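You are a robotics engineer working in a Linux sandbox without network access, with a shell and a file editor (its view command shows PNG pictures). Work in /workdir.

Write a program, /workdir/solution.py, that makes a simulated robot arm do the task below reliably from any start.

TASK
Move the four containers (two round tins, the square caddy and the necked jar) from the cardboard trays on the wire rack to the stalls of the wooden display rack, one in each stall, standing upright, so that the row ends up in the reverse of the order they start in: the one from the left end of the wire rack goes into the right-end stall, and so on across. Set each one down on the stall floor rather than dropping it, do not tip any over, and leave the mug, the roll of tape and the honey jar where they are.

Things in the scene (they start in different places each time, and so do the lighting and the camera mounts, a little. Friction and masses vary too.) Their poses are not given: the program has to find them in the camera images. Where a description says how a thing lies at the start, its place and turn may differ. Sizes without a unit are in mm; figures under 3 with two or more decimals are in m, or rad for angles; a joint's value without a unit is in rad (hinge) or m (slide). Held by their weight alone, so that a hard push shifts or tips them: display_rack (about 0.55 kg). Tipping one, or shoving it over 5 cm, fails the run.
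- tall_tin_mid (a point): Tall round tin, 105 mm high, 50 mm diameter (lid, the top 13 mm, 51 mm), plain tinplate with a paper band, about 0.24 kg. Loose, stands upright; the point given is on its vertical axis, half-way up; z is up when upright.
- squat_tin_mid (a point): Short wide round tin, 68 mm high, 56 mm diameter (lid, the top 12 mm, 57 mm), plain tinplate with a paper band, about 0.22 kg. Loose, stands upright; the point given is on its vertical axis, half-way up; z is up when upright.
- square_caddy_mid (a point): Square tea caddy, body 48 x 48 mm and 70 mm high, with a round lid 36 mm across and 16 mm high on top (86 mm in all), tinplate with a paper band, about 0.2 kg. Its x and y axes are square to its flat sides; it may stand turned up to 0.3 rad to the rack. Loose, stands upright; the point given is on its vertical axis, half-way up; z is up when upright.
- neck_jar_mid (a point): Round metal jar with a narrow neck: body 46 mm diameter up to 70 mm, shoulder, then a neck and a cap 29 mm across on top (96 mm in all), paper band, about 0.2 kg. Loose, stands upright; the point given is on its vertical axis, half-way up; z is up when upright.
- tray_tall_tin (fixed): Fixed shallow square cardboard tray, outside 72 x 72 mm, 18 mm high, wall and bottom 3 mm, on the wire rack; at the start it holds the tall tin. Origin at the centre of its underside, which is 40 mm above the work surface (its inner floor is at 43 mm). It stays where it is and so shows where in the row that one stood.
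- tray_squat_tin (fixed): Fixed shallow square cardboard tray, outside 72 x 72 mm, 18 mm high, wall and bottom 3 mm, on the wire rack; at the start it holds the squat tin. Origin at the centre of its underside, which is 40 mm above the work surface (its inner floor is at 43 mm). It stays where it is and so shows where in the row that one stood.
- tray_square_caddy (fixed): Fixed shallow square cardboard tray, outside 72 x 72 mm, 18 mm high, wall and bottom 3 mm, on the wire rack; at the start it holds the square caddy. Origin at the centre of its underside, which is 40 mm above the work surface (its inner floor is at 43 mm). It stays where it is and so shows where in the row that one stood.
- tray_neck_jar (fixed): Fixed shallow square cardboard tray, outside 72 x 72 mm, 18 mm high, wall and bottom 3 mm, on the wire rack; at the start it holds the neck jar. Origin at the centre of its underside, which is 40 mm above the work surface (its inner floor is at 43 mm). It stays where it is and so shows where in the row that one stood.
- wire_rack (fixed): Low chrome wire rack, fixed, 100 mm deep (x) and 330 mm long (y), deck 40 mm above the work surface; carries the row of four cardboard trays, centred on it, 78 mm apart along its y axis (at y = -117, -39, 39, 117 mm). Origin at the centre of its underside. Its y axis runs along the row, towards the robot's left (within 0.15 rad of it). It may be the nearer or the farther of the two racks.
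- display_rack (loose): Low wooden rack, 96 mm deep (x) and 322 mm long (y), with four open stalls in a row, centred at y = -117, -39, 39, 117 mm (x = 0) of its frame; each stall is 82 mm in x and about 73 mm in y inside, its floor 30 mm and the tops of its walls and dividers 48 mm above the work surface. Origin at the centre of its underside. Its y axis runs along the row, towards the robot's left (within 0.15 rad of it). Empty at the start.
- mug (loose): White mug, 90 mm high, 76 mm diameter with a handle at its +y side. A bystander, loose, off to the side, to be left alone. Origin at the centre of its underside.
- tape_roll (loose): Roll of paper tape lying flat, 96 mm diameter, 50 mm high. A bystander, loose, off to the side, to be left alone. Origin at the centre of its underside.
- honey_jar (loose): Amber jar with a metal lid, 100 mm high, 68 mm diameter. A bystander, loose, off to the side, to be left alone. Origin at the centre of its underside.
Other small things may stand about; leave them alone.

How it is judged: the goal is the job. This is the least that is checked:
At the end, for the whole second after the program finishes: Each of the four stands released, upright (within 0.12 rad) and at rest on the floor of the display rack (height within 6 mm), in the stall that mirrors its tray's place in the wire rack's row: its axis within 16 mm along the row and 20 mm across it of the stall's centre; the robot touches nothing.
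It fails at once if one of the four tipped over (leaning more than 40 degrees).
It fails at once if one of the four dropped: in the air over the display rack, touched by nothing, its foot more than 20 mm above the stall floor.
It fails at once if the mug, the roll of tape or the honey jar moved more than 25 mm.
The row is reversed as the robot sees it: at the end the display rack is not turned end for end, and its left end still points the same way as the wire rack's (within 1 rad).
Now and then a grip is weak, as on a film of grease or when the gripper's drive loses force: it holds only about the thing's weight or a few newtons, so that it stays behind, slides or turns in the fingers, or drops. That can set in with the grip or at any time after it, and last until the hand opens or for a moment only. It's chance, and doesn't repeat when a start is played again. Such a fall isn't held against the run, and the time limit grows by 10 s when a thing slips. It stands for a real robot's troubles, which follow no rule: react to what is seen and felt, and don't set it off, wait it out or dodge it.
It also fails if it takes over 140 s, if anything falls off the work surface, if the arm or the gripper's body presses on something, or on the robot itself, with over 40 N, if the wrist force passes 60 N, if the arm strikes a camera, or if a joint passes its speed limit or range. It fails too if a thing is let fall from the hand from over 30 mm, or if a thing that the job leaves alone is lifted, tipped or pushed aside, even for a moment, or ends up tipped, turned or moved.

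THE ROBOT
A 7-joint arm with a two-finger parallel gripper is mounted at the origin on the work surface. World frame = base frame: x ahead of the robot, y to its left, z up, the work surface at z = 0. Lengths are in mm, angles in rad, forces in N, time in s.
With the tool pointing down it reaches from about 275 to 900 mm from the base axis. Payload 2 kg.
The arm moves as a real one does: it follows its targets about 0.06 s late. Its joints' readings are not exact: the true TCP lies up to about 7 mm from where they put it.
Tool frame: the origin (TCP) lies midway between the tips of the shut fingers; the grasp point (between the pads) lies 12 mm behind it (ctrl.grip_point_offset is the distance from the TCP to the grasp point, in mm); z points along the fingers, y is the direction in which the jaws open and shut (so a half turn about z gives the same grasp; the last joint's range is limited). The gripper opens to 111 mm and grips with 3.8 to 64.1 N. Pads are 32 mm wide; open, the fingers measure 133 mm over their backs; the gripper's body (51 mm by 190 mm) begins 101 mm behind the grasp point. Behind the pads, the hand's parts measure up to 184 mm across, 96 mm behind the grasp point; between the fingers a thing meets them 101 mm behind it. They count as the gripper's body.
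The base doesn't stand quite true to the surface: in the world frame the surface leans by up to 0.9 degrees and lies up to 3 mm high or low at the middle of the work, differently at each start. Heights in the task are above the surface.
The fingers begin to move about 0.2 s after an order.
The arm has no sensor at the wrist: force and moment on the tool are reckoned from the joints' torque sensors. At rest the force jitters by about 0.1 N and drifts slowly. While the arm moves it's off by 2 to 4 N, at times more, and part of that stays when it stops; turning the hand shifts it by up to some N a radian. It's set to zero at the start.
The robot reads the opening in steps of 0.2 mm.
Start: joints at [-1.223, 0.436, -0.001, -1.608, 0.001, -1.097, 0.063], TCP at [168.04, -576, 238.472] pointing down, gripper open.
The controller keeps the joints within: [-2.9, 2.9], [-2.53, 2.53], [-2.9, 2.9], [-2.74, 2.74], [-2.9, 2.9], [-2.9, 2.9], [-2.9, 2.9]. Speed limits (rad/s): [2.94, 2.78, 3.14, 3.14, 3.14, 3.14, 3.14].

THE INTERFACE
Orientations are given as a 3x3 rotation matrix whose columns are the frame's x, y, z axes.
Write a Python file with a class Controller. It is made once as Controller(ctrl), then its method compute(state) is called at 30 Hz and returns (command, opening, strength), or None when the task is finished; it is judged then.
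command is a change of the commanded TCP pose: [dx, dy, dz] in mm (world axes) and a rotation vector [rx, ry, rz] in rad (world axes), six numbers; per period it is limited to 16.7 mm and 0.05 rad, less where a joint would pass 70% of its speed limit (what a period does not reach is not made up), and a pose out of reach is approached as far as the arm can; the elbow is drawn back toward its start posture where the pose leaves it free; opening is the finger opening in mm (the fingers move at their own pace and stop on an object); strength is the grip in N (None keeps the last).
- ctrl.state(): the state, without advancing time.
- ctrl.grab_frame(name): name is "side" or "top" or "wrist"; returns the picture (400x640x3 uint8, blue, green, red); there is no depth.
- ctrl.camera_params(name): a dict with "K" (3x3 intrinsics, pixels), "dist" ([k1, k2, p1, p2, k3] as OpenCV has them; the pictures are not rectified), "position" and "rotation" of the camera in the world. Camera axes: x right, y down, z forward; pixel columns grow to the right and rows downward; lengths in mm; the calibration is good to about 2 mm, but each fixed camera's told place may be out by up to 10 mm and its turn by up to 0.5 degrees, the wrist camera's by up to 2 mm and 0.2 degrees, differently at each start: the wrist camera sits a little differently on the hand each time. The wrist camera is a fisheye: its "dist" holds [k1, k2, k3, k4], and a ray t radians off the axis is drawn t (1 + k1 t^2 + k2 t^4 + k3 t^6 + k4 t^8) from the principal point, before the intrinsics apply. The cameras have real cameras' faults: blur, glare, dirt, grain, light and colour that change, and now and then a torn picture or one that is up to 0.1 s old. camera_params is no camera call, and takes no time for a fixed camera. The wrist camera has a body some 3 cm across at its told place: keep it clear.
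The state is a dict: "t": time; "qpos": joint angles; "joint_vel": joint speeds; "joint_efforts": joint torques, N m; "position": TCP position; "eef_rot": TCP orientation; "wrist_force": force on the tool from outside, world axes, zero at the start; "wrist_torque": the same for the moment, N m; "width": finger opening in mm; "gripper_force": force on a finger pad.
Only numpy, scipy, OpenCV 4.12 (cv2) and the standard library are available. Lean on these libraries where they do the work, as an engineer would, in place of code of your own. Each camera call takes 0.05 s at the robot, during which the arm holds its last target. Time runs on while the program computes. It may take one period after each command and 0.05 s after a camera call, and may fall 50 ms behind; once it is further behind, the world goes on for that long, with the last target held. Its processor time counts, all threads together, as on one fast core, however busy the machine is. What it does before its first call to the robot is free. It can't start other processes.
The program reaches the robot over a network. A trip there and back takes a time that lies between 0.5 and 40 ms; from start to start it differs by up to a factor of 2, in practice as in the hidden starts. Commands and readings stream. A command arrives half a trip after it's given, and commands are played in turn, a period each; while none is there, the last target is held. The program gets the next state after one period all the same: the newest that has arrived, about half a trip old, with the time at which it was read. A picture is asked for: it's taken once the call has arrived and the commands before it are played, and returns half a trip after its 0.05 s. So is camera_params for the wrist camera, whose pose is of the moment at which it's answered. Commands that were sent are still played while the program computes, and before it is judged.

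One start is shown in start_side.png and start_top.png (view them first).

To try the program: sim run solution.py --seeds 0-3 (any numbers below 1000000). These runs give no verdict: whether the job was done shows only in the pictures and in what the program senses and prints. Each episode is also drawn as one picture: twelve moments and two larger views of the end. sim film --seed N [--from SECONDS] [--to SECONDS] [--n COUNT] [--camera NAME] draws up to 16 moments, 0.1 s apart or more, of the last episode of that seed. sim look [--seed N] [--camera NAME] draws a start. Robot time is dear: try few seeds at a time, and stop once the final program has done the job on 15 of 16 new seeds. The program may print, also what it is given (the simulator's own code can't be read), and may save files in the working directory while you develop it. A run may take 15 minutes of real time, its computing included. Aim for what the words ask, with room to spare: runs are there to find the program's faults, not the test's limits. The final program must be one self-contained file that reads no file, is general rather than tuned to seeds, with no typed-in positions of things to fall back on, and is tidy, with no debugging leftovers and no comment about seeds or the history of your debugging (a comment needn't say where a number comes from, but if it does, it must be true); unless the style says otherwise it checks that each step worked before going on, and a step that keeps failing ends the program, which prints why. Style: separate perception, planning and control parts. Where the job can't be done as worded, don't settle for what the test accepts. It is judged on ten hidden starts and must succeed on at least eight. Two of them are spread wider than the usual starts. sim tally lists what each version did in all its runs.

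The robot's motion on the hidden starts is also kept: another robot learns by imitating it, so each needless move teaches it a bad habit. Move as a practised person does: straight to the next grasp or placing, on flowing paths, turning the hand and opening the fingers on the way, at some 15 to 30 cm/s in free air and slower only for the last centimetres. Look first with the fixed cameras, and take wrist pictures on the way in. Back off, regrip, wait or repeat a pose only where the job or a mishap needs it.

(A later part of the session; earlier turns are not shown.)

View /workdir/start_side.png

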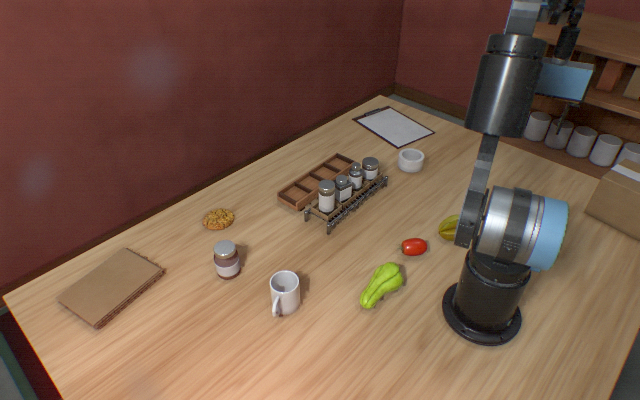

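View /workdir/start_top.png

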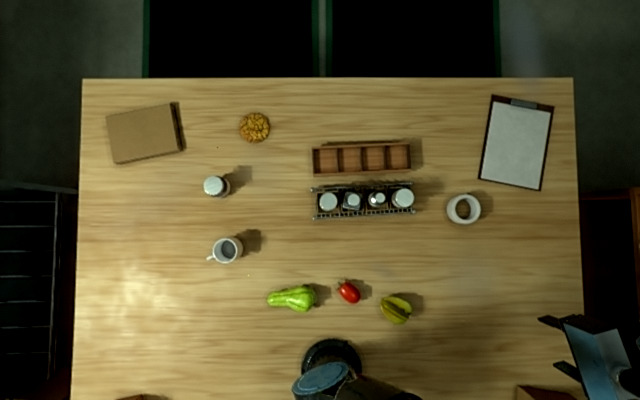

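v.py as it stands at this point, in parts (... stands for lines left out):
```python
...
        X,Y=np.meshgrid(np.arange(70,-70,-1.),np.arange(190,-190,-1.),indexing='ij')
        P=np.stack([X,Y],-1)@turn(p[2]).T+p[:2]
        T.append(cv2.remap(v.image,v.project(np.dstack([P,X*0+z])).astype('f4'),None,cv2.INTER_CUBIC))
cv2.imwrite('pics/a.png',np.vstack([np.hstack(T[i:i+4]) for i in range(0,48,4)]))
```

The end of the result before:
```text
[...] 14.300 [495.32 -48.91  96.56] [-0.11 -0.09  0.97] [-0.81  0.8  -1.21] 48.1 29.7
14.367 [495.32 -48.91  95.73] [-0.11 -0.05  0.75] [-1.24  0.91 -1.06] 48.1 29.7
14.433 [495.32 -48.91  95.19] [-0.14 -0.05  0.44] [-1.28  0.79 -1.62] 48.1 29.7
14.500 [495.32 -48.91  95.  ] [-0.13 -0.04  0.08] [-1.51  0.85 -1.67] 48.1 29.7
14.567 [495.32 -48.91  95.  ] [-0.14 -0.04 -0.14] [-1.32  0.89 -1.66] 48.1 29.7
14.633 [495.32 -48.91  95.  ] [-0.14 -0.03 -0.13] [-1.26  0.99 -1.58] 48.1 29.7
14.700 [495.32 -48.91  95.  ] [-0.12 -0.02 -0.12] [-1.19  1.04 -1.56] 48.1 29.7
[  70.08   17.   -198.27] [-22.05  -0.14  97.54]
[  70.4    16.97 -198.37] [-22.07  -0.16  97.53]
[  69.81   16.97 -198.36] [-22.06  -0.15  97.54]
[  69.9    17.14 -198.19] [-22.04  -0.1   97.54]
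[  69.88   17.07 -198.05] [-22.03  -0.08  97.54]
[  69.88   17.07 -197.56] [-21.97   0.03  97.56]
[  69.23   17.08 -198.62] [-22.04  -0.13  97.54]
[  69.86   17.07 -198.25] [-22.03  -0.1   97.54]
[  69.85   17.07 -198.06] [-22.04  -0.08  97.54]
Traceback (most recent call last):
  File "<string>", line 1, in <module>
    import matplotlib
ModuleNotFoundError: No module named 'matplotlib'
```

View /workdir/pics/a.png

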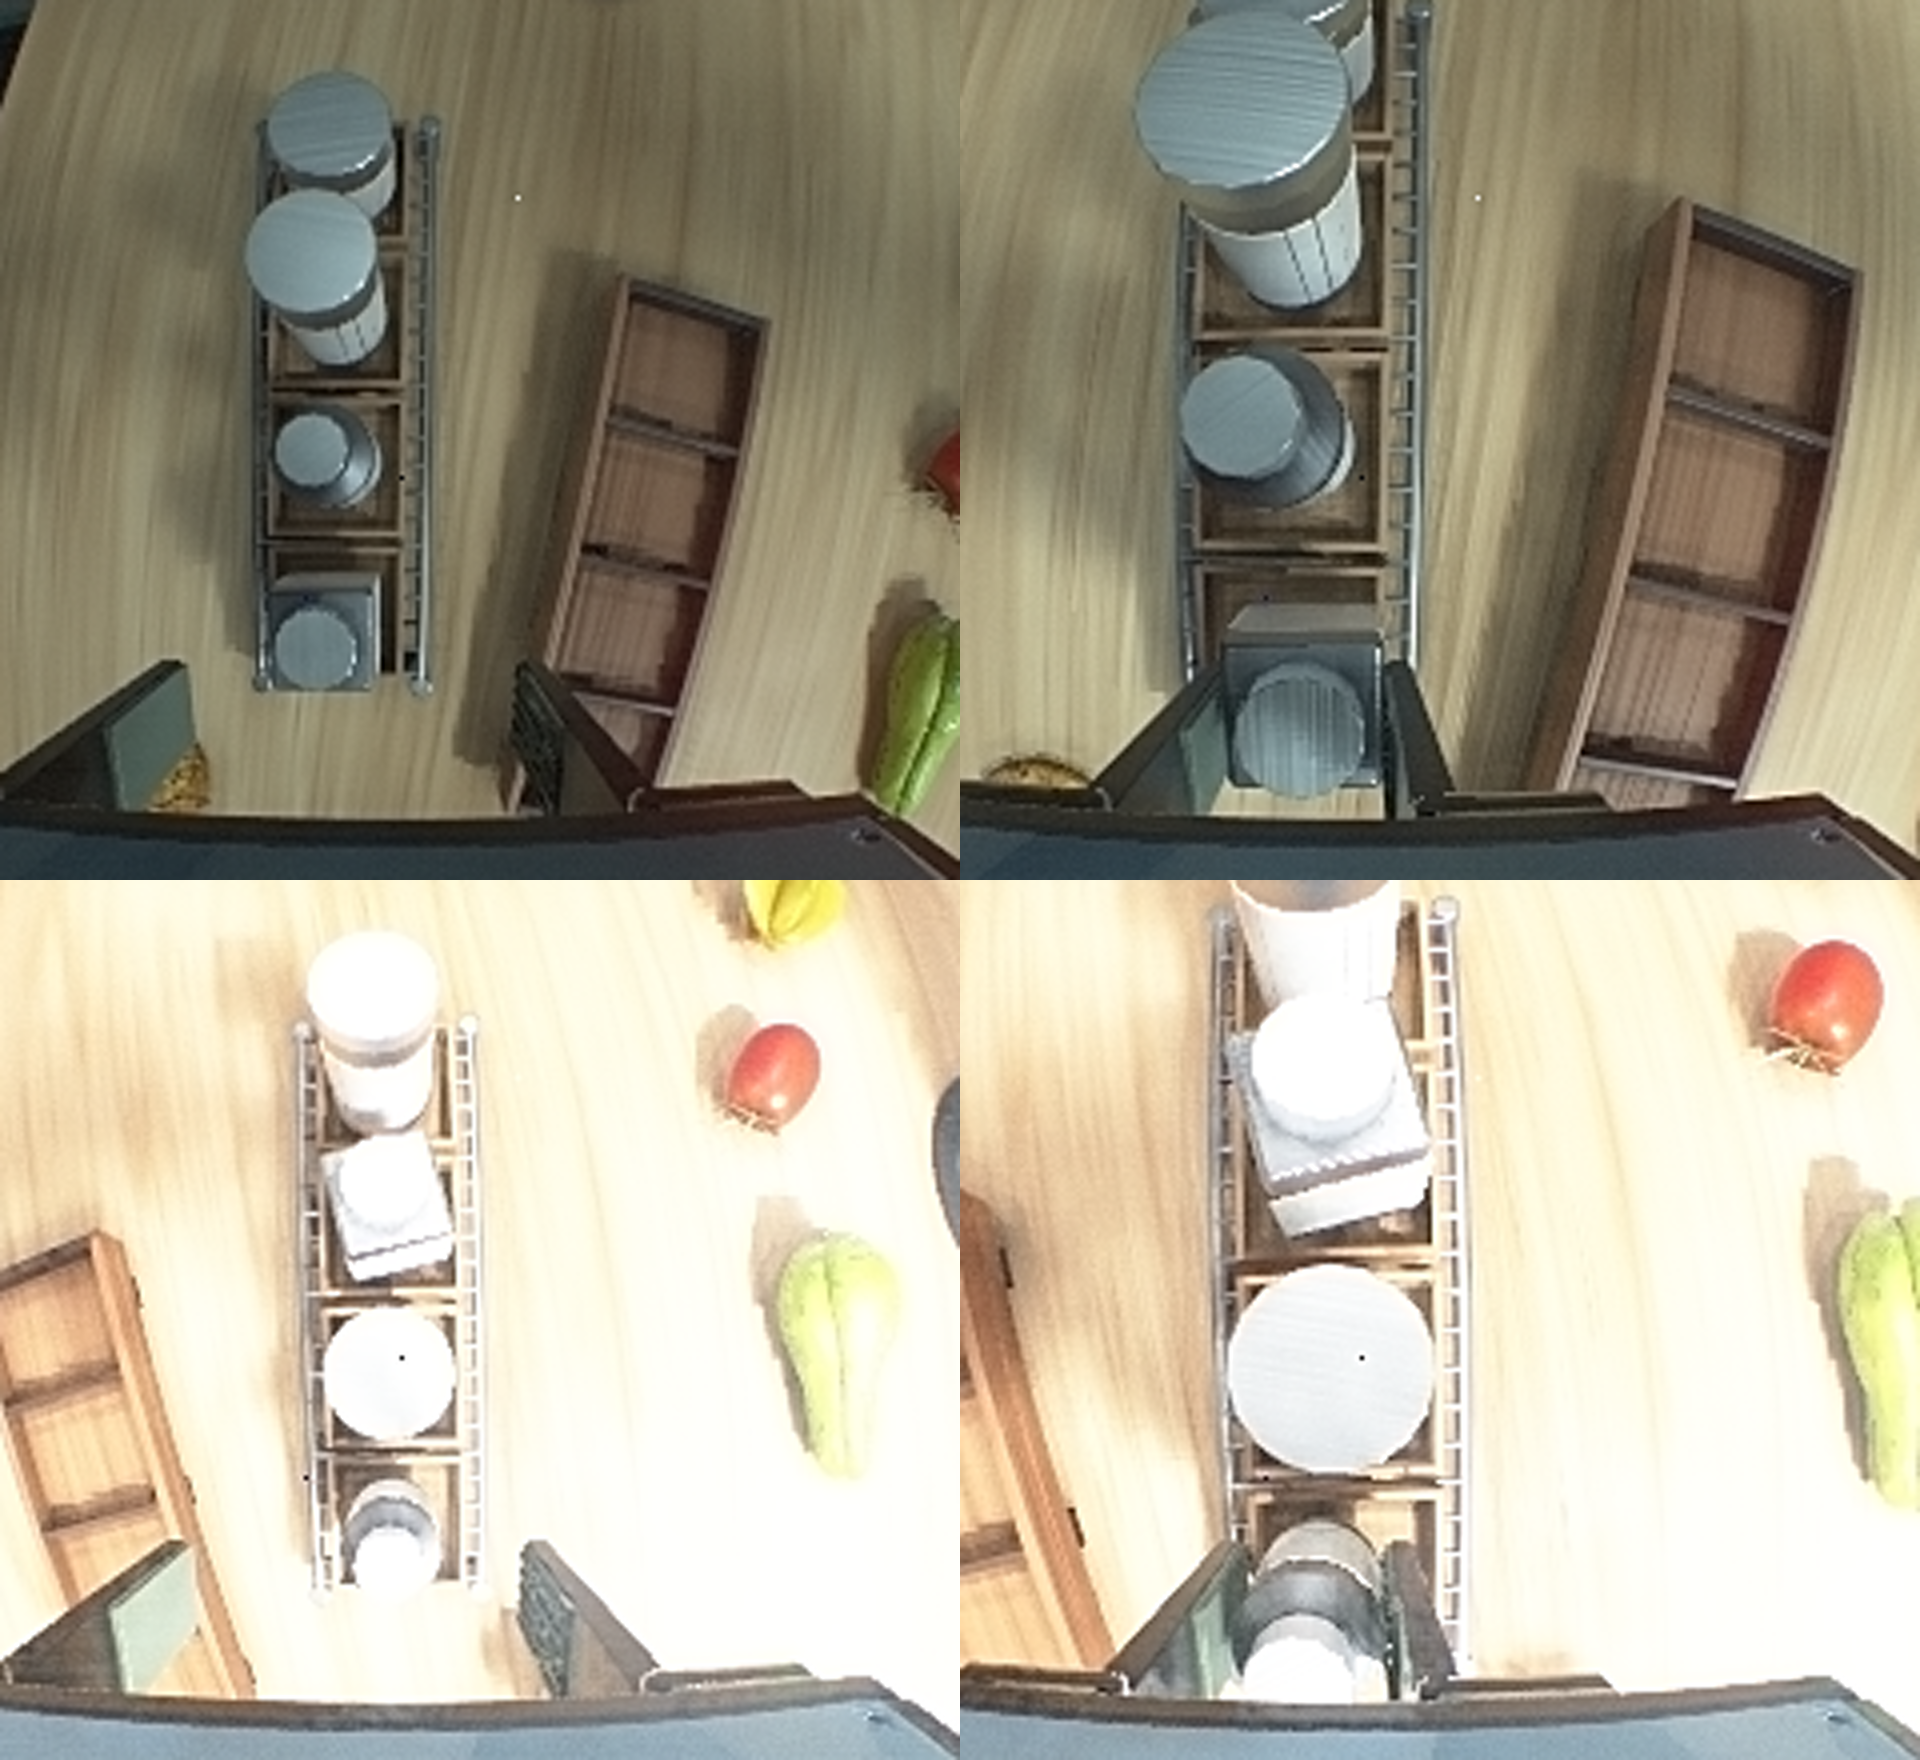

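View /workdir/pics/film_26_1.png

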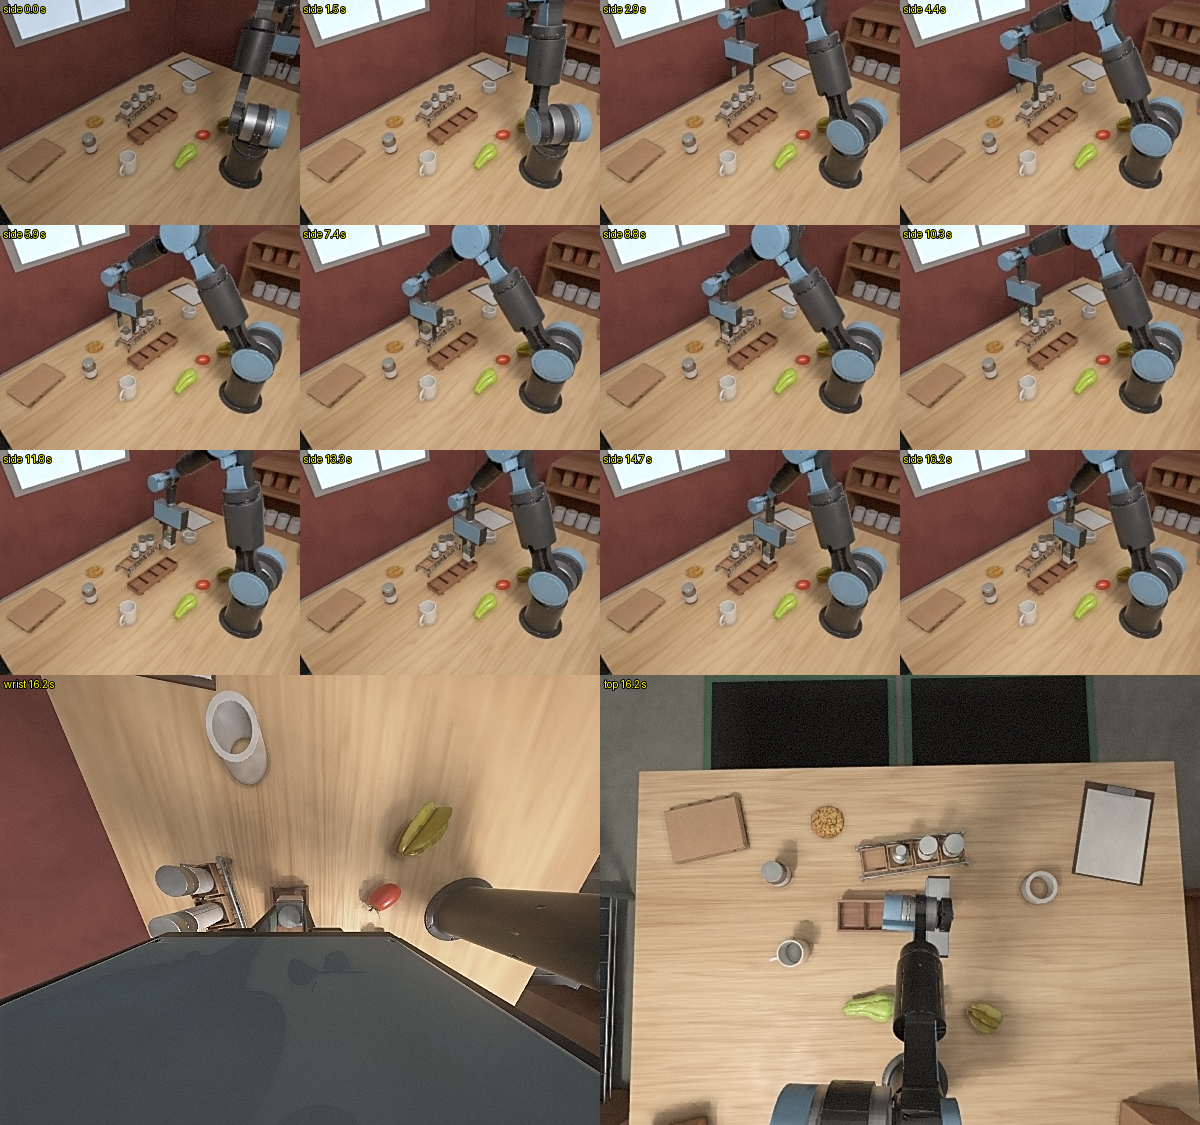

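```bash
cd /workdir; cat > per.py <<'E'
"""Move four containers from the wire rack to the display rack, reversing their order.

Perception  finds both racks in the overhead picture, tells the containers apart with both fixed
            cameras, and refines every pose by fitting model edges to wrist pictures.
Planning    chooses grasps and lays smooth, collision-free paths between them.
Control     streams the paths, feels for the stall floor, checks each step and recovers from slips.

Lengths are in mm, angles in rad, forces in N.
"""
import itertools
from dataclasses import dataclass, replace

import cv2
import numpy as np
from scipy.ndimage import gaussian_filter1d, maximum_filter
from scipy.spatial.transform import Rotation

cv2.setNumThreads(1)

# ======================================================================================
# Geometry of the things and of the hand
# ======================================================================================

UP = np.array([0.0, 0.0, 1.0])
SLOTS = np.array([-117.0, -39.0, 39.0, 117.0])      # trays and stalls along a rack, right to left
TRAY_FLOOR, TRAY_RIM = 43.0, 58.0
STALL_FLOOR, STALL_RIM = 30.0, 48.0


@dataclass(frozen=True)
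class Part:
    """A cylinder, or a box if `half_y` is given, standing on its body's z axis."""
    half_x: float
    bottom: float
    top: float
    half_y: float = None


@dataclass(frozen=True)
class Kind:
    name: str
    parts: tuple
    grasp_height: float = 0.0       # of the grasp point above the foot
    band: tuple = ()                # heights of the paper band's edges

    @property
    def height(self):
        return self.parts[-1].top

    @property
    def width(self):
        return 2 * self.parts[0].half_x

    @property
    def square(self):
        return self.parts[0].half_y is not None

    @property
    def radius(self):
        return max(np.hypot(part.half_x, part.half_y or 0.0) for part in self.parts)


CONTAINERS = (
    Kind("tall tin", (Part(25, 0, 92), Part(25.5, 92, 105)), 66),
    Kind("squat tin", (Part(28, 0, 56), Part(28.5, 56, 68)), 42),
    Kind("square caddy", (Part(24, 0, 70, 24), Part(18, 70, 86)), 48),
    Kind("necked jar", (Part(23, 0, 70), Part(14.5, 82, 96)), 50),
)
DISPLAY = Kind("display rack", (Part(48, 12, STALL_RIM, 161),))


def turn(angle):
    """Rotation about the vertical."""
    c, s = np.cos(angle), np.sin(angle)
    return np.array([[c, -s, 0.0], [s, c, 0.0], [0.0, 0.0, 1.0]])


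def unit(v):
    return v / (np.linalg.norm(v, axis=-1, keepdims=True) + 1e-9)


@dataclass(frozen=True, eq=False)
class Pose:
    p: np.ndarray
    R: np.ndarray

    def world(self, points):
        return np.asarray(points) @ self.R.T + self.p

    def local(self, points):
        return (np.asarray(points) - self.p) @ self.R

    def __mul__(self, other):
        return Pose(self.world(other.p), self.R @ other.R)

    def inverse(self):
        return Pose(-self.p @ self.R, self.R.T)

    def moved(self, step):
        """Shifted by step[:3] and turned about its origin by step[3:], both in world axes."""
        return Pose(self.p + step[:3], Rotation.from_rotvec(step[3:]).as_matrix() @ self.R)

    def shifted(self, offset):
        return Pose(self.p + offset, self.R)

    @property
    def yaw(self):
        return np.arctan2(self.R[1, 0], self.R[0, 0])

    @property
    def lean(self):
        return np.arccos(np.clip(self.R[2, 2], -1, 1))


@dataclass(frozen=True, eq=False)
class Body:
    kind: Kind
    pose: Pose

    def at(self, pose):
        return replace(self, pose=pose)

    def solids(self):
        return [(self.pose, part) for part in self.kind.parts]


def hand_solids(tcp, opening):
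    """The fingers and the gripper's body, as things that hide others from a camera."""
    fingers = [(tcp * Pose(np.array([0, side * (opening / 2 + 5), 0]), np.eye(3)), Part(18, -112, 2, 7.5))
               for side in (-1, 1)]
    return fingers + [(tcp, Part(26, -185, -114, 96))]


# ======================================================================================
# Perception
# ======================================================================================

class View:
    """One picture with its camera model and a contrast-normalised map of its edges."""

    def __init__(self, image, params, pose=None, hand=()):
        self.image = image
        self.K = np.asarray(params["K"], float)
        self.dist = np.asarray(params["dist"], float)
        self.pose = pose or Pose(np.asarray(params["position"]), np.asarray(params["rotation"]))
        self.hand = list(hand)
        self._edges = None

    def project(self, points):
        local = self.pose.local(points).reshape(-1, 1, 3)
        zero = np.zeros(3)
        if len(self.dist) == 4:
            pixels = cv2.fisheye.projectPoints(local, zero, zero, self.K, self.dist)[0]
        else:
            pixels = cv2.projectPoints(local, zero, zero, self.K, self.dist)[0]
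        return pixels.reshape(*np.shape(points)[:-1], 2)

    @property
    def edges(self):
        """Colour edges as doubled-angle vectors, so that an edge's polarity does not matter."""
        if self._edges is None:
            smooth = cv2.GaussianBlur(self.image.astype(np.float32), (0, 0), 0.7)
            gx, gy = (cv2.Sobel(smooth, -1, *order, scale=1 / 8) for order in ((1, 0), (0, 1)))
            mean = np.full((1, 3), 1 / 3)
            xx, yy, xy = (cv2.transform(g, mean) for g in (gx * gx, gy * gy, gx * gy))
            energy = xx + yy
            scale = 1 / (energy + cv2.blur(energy, (17, 17)) + 3.0)
            self._edges = cv2.merge([(xx - yy) * scale, 2 * xy * scale])
        return self._edges


def segment(a, b, spacing, weight=1.0):
    """Edge samples, one per row: point, direction, weight."""
    a, b = np.asarray(a, float), np.asarray(b, float)
    n = max(2, round(np.linalg.norm(b - a) / spacing))
    along = (np.arange(n)[:, None] + 0.5) / n
    return np.c_[a + along * (b - a), np.tile(unit(b - a), (n, 1)), np.full(n, weight)]


def rectangle(half_x, half_y, z, spacing, weight=1.0, y=0.0):
    corners = np.array([[1, 1], [-1, 1], [-1, -1], [1, -1], [1, 1]]) * [half_x, half_y] + [0, y]
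    return np.vstack([segment([*a, z], [*b, z], spacing, weight) for a, b in itertools.pairwise(corners)])


def rim(part, z, weight):
    if part.half_y is not None:
        return rectangle(part.half_x, part.half_y, z, 5, weight)
    a = np.linspace(0, 2 * np.pi, 32, endpoint=False)
    c, s, one = np.cos(a), np.sin(a), np.ones(32)
    return np.c_[part.half_x * c, part.half_x * s, z * one, -s, c, 0 * one, weight * one]


def container_edges(kind, eye):
    body, lid = kind.parts
    rows = [rim(lid, lid.top, 1.0), rim(body, 0, 0.3)] + [rim(body, z, 0.5) for z in kind.band]
    if lid.half_x < body.half_x:
        rows.append(rim(body, body.top, 1.0 if kind.square else 0.5))
    for part in kind.parts:
        if part.half_y is not None:
            sides = np.array([[1, 1], [-1, 1], [-1, -1], [1, -1]]) * part.half_x
        else:
            spread = np.arccos(min(1.0, part.half_x / (np.hypot(*eye[:2]) + 1e-9)))
            angles = np.arctan2(eye[1], eye[0]) + np.array([-spread, spread])
            sides = part.half_x * np.c_[np.cos(angles), np.sin(angles)] if spread > 0.3 else []
        for side in sides:
            slant = np.linalg.norm(unit(eye - [*side, part.top])[:2])
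            rows.append(segment([*side, part.bottom], [*side, part.top], 7, slant))
    return np.vstack(rows)


def display_edges(eye):
    """The rims of the rack and of its stalls, and the feet of the walls that face the camera."""
    rows = [rectangle(48, 161, STALL_RIM, 14)]
    for y in SLOTS:
        rows.append(rectangle(41, 36.5, STALL_RIM, 12, y=y))
        floor = rectangle(41, 36.5, STALL_FLOOR, 12, 0.5, y=y)
        inward = np.cross(UP, floor[:, 3:6])
        rows.append(floor[np.sum(unit(eye - floor[:, :3]) * inward, axis=1) > 0.15])
    return np.vstack(rows)


def hidden(points, eye, solids, shrink=0.7):
    """Which of the points' sight lines pass through one of the solids."""
    blocked = np.zeros(len(points), bool)
    for pose, part in solids:
        origin = pose.local(eye)
        ray = pose.local(points) - origin + 1e-9
        half = np.array([part.half_x, part.half_y or part.half_x]) - shrink
        low = (np.r_[-half, part.bottom + shrink] - origin) / ray
        high = (np.r_[half, part.top - shrink] - origin) / ray
        enter, leave = np.minimum(low, high).max(1), np.maximum(low, high).min(1)
        if part.half_y is None:
            a, b = np.sum(ray[:, :2] ** 2, 1), ray[:, :2] @ origin[:2]
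            root = np.sqrt(np.maximum(b * b - a * (origin[:2] @ origin[:2] - half[0] ** 2), 0))
            enter, leave = np.maximum(enter, (-b - root) / a), np.minimum(leave, (-b + root) / a)
        blocked |= (enter < leave) & (enter < 1) & (leave > 0)
    return blocked


class Outline:
    """A body's visible edges in one view, linearised about its present pose."""

    def __init__(self, view, body, others=()):
        self.view = view
        eye = body.pose.local(view.pose.p)
        solids = view.hand + [solid for other in others for solid in other.solids()]
        if body.kind is DISPLAY:
            rows = display_edges(eye)
        else:
            rows = container_edges(body.kind, eye)
            solids = solids + body.solids()
        points = body.pose.world(rows[:, :3])
        seen = ~hidden(points, view.pose.p, solids) & (view.pose.local(points)[:, 2] > 20)
        seen[0] = True
        points, rows = points[seen], rows[seen]
        pixels = view.project(points + np.vstack([np.zeros(3), np.eye(3)])[:, None])
        by_shift = pixels[1:] - pixels[0]
        by_turn = np.cross((points - body.pose.p)[:, None], by_shift.transpose(1, 2, 0)).transpose(2, 0, 1)
        dx, dy = unit(np.einsum("knc,nk->nc", by_shift, rows[:, 3:6] @ body.pose.R.T)).T
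        self.pixels = pixels[0].astype(np.float32)
        self.jacobian = np.concatenate([by_shift, by_turn]).reshape(6, -1).astype(np.float32)
        self.normal = np.c_[dy * dy - dx * dx, -2 * dx * dy].astype(np.float32)
        self.weight = rows[:, 6].astype(np.float32)

    def support(self, steps):
        """Weighted sum of the picture's edge strength along the outline, for each pose step."""
        pixels = (steps.astype(np.float32) @ self.jacobian).reshape(len(steps), -1, 2) + self.pixels
        found = cv2.remap(self.view.edges, pixels, None, cv2.INTER_LINEAR)
        strength = found[..., 0] * self.normal[:, 0] + found[..., 1] * self.normal[:, 1]
        return np.maximum(strength, 0) @ self.weight


def match(outlines, steps):
    """Mean edge strength, 0 to 1; outlines that are mostly hidden score low."""
    return sum(o.support(steps) for o in outlines) / (sum(o.weight.sum() for o in outlines) + 3.0)


def step_grid(reach, spacing):
    axes = [np.arange(-round(r / s), round(r / s) + 1) * s for r, s in zip(reach, spacing)]
    return np.stack(np.meshgrid(*axes, indexing="ij"), -1)


def fit(body, views, reach, others=()):
    """The pose within `reach` (x, y, z, three turns) that best matches the views, and its score."""
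    reach = np.asarray(reach, float)
    lever = 110.0 if body.kind is DISPLAY else 30.0
    spacing = np.array([2.0, 2.0, 3.0, 0.04, 0.04, 2.0 / lever])
    free = reach > 0
    total, steps = np.zeros(6), step_grid(reach, spacing).reshape(-1, 6)
    for level in range(5):
        if level < 2:
            outlines = [Outline(view, body.at(body.pose.moved(total)), others) for view in views]
            origin = total
        scores = match(outlines, total + steps - origin)
        cost = 0.02 * np.sum(((total + steps)[:, free] / reach[free]) ** 2, axis=1)
        best = np.argmax(scores - cost)
        total = total + steps[best]
        spacing = spacing * 0.6
        steps = step_grid(spacing * free, spacing).reshape(-1, 6)
    return body.at(body.pose.moved(total)), scores[best]


def display_template(u, v):
    """Brightness and redness of the empty display rack from above."""
    rack = (abs(u) < 48) & (abs(v) < 161)
    floors = (abs(u) < 39) & (abs(v[..., None] - SLOTS).min(-1) < 33)
    return 0.4 * floors - rack, 1.0 * rack


def wire_template(u, v):
    """Brightness and warmth of colour of the loaded wire rack from above."""
    rack = (abs(u) < 45) & (abs(v) < 160)
    lids = np.hypot(u, abs(v[..., None] - SLOTS).min(-1)) < 23
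    return 1.5 * lids - rack, -0.5 * rack - 0.7 * lids


def find_rack(top, template, height, against):
    """Search the arm's reach, mapped at `height`, for a rack; red is compared with channel `against`."""
    cell = 4.0
    x, y = np.meshgrid(np.arange(170, 950, cell), np.arange(-600, 600, cell), indexing="ij")
    sparse = np.stack([x, y, np.full_like(x, height)], -1)
    pixels = top.project(sparse).astype(np.float32)
    plan = cv2.remap(top.image, pixels, None, cv2.INTER_LINEAR, borderMode=cv2.BORDER_REPLICATE)
    colour = np.log(cv2.GaussianBlur(plan.astype(np.float32), (0, 0), 0.6) + 12)
    channels = colour.mean(-1), colour[..., 2] - colour[..., against]
    tx, ty = np.meshgrid(np.arange(-24, 25) * cell, np.arange(-50, 51) * cell, indexing="ij")
    best_score, best = -1.0, None
    for yaw in np.linspace(-0.28, 0.28, 15):
        layers = template(tx * np.cos(yaw) + ty * np.sin(yaw), ty * np.cos(yaw) - tx * np.sin(yaw))
        scores = sum(cv2.matchTemplate(channel, cv2.GaussianBlur(layer.astype(np.float32), (0, 0), 0.8),
                                       cv2.TM_CCOEFF_NORMED) for channel, layer in zip(channels, layers)) / 2
        _, score, _, (j, i) = cv2.minMaxLoc(scores)
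        if score > best_score:
            best_score, best = score, Pose(np.array([x[i + 24, 0], y[0, j + 50], 0.0]), turn(yaw))
    return best, best_score


def in_tray(kind, rack, slot):
    return Body(kind, Pose(rack.world([0, SLOTS[slot], TRAY_FLOOR]), rack.R))


def row_scores(view, rack, reach):
    """Match of every kind in every tray over shifts of the rack; each may stand a little off centre."""
    steps = step_grid([reach, reach, 0, 0, 0, 0], [2.5] * 6)
    maps = np.zeros((4, 4, *steps.shape[:2]))
    for slot, (k, kind) in itertools.product(range(4), enumerate(CONTAINERS)):
        body = in_tray(kind, rack, slot)
        front = [in_tray(CONTAINERS[1], rack, other) for other in range(4) if other != slot]
        for yaw in (-0.2, 0.0, 0.2) if kind.square else (0.0,):
            outline = Outline(view, body.at(Pose(body.pose.p, turn(yaw) @ rack.R)), front)
            scores = match([outline], steps.reshape(-1, 6)).reshape(steps.shape[:2])
            maps[slot, k] = np.maximum(maps[slot, k], scores)
    return maximum_filter(maps, (1, 1, 5, 5))


def identify_row(views, rack):
    """The kinds from right to left, and the lead of that order over the next best."""
    maps = [row_scores(view, rack, reach) for view, reach in views]
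    orders = list(itertools.permutations(range(4)))
    totals = np.array([sum(m[range(4), order].sum(0).max() for m in maps) for order in orders])
    second, first = np.argsort(totals)[-2:]
    return [CONTAINERS[k] for k in orders[first]], totals[first] - totals[second]
E
cat > dbg.py <<'E'
from per import *
import pickle,glob,time
np.set_printoptions(precision=2,suppress=True,linewidth=170)
def draw(v,bodies,S=4,pad=20,size=None,box=None):
    im=cv2.resize(v.image,None,fx=S,fy=S,interpolation=cv2.INTER_CUBIC);A=[]
    for b in bodies:
        o=Outline(v,b,[x for x in bodies if x is not b and x.kind is not DISPLAY]);A.append(o.pixels)
        for p in o.pixels: cv2.circle(im,tuple(((p+.5)*S).astype(int).tolist()),1,(0,0,255) if b.kind is not DISPLAY else (0,255,0),-1)
    if box: return im[box[1]*S:box[3]*S,box[0]*S:box[2]*S]
    A=np.vstack(A);c=(A.min(0)+A.max(0))/2
    return cv2.getRectSubPix(im,(size[0]*S,size[1]*S),tuple((c*S).tolist()))
def sheet(T,n,f='pics/a.png'):
    T=T+[T[0]*0]*(-len(T)%n); cv2.imwrite(f,np.vstack([np.hstack(T[i:i+n]) for i in range(0,len(T),n)]))
E
cat > v.py <<'E'
from dbg import *
D=[pickle.load(open(f,'rb')) for f in sorted(glob.glob('d/p*.pkl'))]
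T=[];U=[]
for d in D:
    t=time.process_time()
    top,side=View(*d['top']),View(*d['side'])
    dp,s1=find_rack(top,display_template,45,1); w,s2=find_rack(top,wire_template,128,0)
    t1=time.process_time()
    disp,s3=fit(Body(DISPLAY,dp),[top],[8,8,0,0,0,.05])
    ks,m=identify_row([(top,10),(side,25)],w); t2=time.process_time()
    k1,m1=identify_row([(top,10)],w);k2,m2=identify_row([(side,25)],w)
    B=[fit(in_tray(k,w,i),[top],[10,10,0,0,0,.3*k.square]) for i,k in enumerate(ks)]
    print('%.2f %.2f %.2f'%(s1,s2,s3),disp.pose.p-dp.p,[k.name[:5] for k in ks],'%.2f'%m,k1==ks,'%.2f'%m1,k2==ks,'%.2f'%m2,np.array([b[1] for b in B]),np.array([w.local(b[0].pose.p)[:2]-[0,y] for b,y in zip(B,SLOTS)]).ravel().round(0),'%.2f %.2f'%(t1-t,t2-t1))
    B=[b[0] for b in B]
    T.append(draw(top,B+[disp],3,size=(160,110)));U.append(draw(side,B,3,size=(110,100)))
sheet(T,4);sheet(U,6,'pics/b.png')
E
python3 v.py
```

View /workdir/pics/a.png

View /workdir/pics/b.png

```text
0.79 0.68 0.41 [-2.    6.26  0.  ] ['tall ', 'squar', 'squat', 'necke'] 0.38 True 0.04 True 0.21 [0.68 0.55 0.76 0.46] [-3.  6. -2.  4.  1.  4.  3.  4.] 0.19 0.47
0.80 0.72 0.54 [-6.77  6.91  0.  ] ['squat', 'tall ', 'necke', 'squar'] 0.44 True 0.17 True 0.18 [0.64 0.6  0.44 0.48] [ 7. -2. 10. -2. 10. -2. 13.  1.] 0.30 0.41
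0.82 0.73 0.47 [7.35 7.83 0.  ] ['squar', 'tall ', 'necke', 'squat'] 0.44 True 0.14 True 0.25 [0.47 0.62 0.39 0.67] [ 3. -4.  3. -4.  5. -4.  2. -2.] 0.33 0.35
0.73 0.70 0.44 [-6.65 -6.77  0.  ] ['squar', 'necke', 'squat', 'tall '] 0.40 True 0.14 True 0.15 [0.46 0.43 0.68 0.57] [ 3. -0.  1.  2.  5. -4.  1.  1.] 0.31 0.36
0.69 0.62 0.42 [-6.29 -0.29  0.  ] ['necke', 'squar', 'squat', 'tall '] 0.53 True 0.06 True 0.22 [0.46 0.49 0.75 0.7 ] [ 6. -5.  1. -2.  2. -5. -1. -3.] 0.31 0.37
0.75 0.62 0.51 [7.83 4.97 0.  ] ['tall ', 'necke', 'squat', 'squar'] 0.57 True 0.18 True 0.35 [0.49 0.42 0.69 0.43] [11.  1. 10. -3.  7. -2.  4. -0.] 0.31 0.37
0.69 0.62 0.45 [-4.91  3.31  0.  ] ['tall ', 'squat', 'necke', 'squar'] 0.52 True 0.14 True 0.34 [0.69 0.74 0.42 0.46] [ 1.  1.  2. -2.  4. -1. -0. -1.] 0.32 0.36
0.84 0.61 0.44 [-2.72 -3.57  0.  ] ['tall ', 'squat', 'squar', 'necke'] 0.59 True 0.20 True 0.22 [0.63 0.75 0.57 0.42] [-3.  1. -2.  0. -5.  2. -1. -0.] 0.32 0.35
0.54 0.55 0.42 [6.   4.43 0.  ] ['squat', 'necke', 'tall ', 'squar'] 0.30 True 0.16 True 0.14 [0.75 0.49 0.66 0.39] [10.  3.  9.  2.  3.  6.  1.  2.] 0.31 0.35
0.80 0.74 0.47 [-5.74  5.45  0.  ] ['tall ', 'squar', 'necke', 'squat'] 0.39 True 0.15 True 0.24 [0.64 0.38 0.43 0.68] [ 7. -4.  2. -3.  2. -4.  3. -3.] 0.32 0.36
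0.76 0.67 0.49 [-5.23  6.26  0.  ] ['necke', 'squat', 'tall ', 'squar'] 0.44 True 0.12 True 0.28 [0.45 0.75 0.73 0.45] [ 3.  3.  2. -0.  2.  2. -0. -2.] 0.30 0.43
0.81 0.59 0.44 [ 3.23 -6.48  0.  ] ['tall ', 'squat', 'squar', 'necke'] 0.53 True 0.14 True 0.28 [0.58 0.68 0.45 0.48] [4. 4. 5. 7. 5. 1. 7. 4.] 0.32 0.43
0.55 0.58 0.42 [ 1.35 -0.94  0.  ] ['necke', 'tall ', 'squar', 'squat'] 0.43 True 0.11 True 0.31 [0.39 0.7  0.5  0.72] [-3.  1. -5.  4. -2. -0.  0. -0.] 0.32 0.43
0.79 0.69 0.45 [ 0.   -5.35  0.  ] ['tall ', 'squat', 'squar', 'necke'] 0.54 True 0.11 True 0.22 [0.69 0.7  0.49 0.51] [ 3.  1.  4.  2.  5. -0.  2.  5.] 0.31 0.42
0.85 0.60 0.47 [ 6.43 -5.06  0.  ] ['tall ', 'squar', 'squat', 'necke'] 0.82 True 0.18 True 0.46 [0.66 0.5  0.72 0.45] [6. 2. 3. 5. 6. 6. 7. 1.] 0.31 0.42
0.78 0.60 0.50 [-4.29 -6.77  0.  ] ['squar', 'necke', 'squat', 'tall '] 0.47 True 0.16 True 0.13 [0.47 0.54 0.72 0.68] [-0.  1.  5. -0.  1.  0.  5. -1.] 0.31 0.44
0.68 0.61 0.45 [ 6.65 -6.26  0.  ] ['squar', 'tall ', 'necke', 'squat'] 0.53 True 0.14 True 0.36 [0.4  0.73 0.45 0.77] [-3. -1. -0. -1.  2. -2.  2. -1.] 0.28 0.45
0.85 0.72 0.46 [-4.48  6.46  0.  ] ['tall ', 'squat', 'squar', 'necke'] 0.46 True 0.20 True 0.16 [0.66 0.74 0.56 0.49] [-4. -6. -4.  0. -2. -2. -3. -4.] 0.29 0.46
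0.76 0.69 0.43 [ 1.28 -6.94  0.  ] ['necke', 'squat', 'tall ', 'squar'] 0.51 True 0.14 True 0.25 [0.52 0.73 0.68 0.48] [ 5.  2.  5. -0.  5.  5.  5.  1.] 0.29 0.43
0.61 0.60 0.49 [-6.26 -0.43  0.  ] ['squat', 'tall ', 'necke', 'squar'] 0.39 True 0.14 True 0.18 [0.67 0.59 0.44 0.41] [3. 5. 4. 2. 3. 3. 4. 2.] 0.32 0.46
0.66 0.68 0.52 [-7.35 -5.54  0.  ] ['squar', 'tall ', 'squat', 'necke'] 0.46 True 0.12 True 0.24 [0.43 0.68 0.73 0.46] [ 4.  3.  2.  0. -1.  1.  2.  0.] 0.32 0.44
0.70 0.65 0.45 [2.91 4.   0.  ] ['tall ', 'squar', 'squat', 'necke'] 0.48 True 0.19 True 0.24 [0.62 0.51 0.73 0.45] [ 4. -6.  3. -5.  2. -2.  4. -5.] 0.28 0.44
0.62 0.55 0.43 [4.   7.57 0.  ] ['necke', 'squat', 'tall ', 'squar'] 0.56 True 0.15 True 0.26 [0.43 0.74 0.68 0.45] [10. -3.  9. -3.  7. -2.  3. -1.] 0.29 0.44
0.68 0.59 0.46 [6.77 0.26 0.  ] ['necke', 'squar', 'tall ', 'squat'] 0.62 True 0.14 True 0.37 [0.51 0.55 0.75 0.76] [ 2. -2.  0. -3.  2. -3.  3.  1.] 0.32 0.44
```

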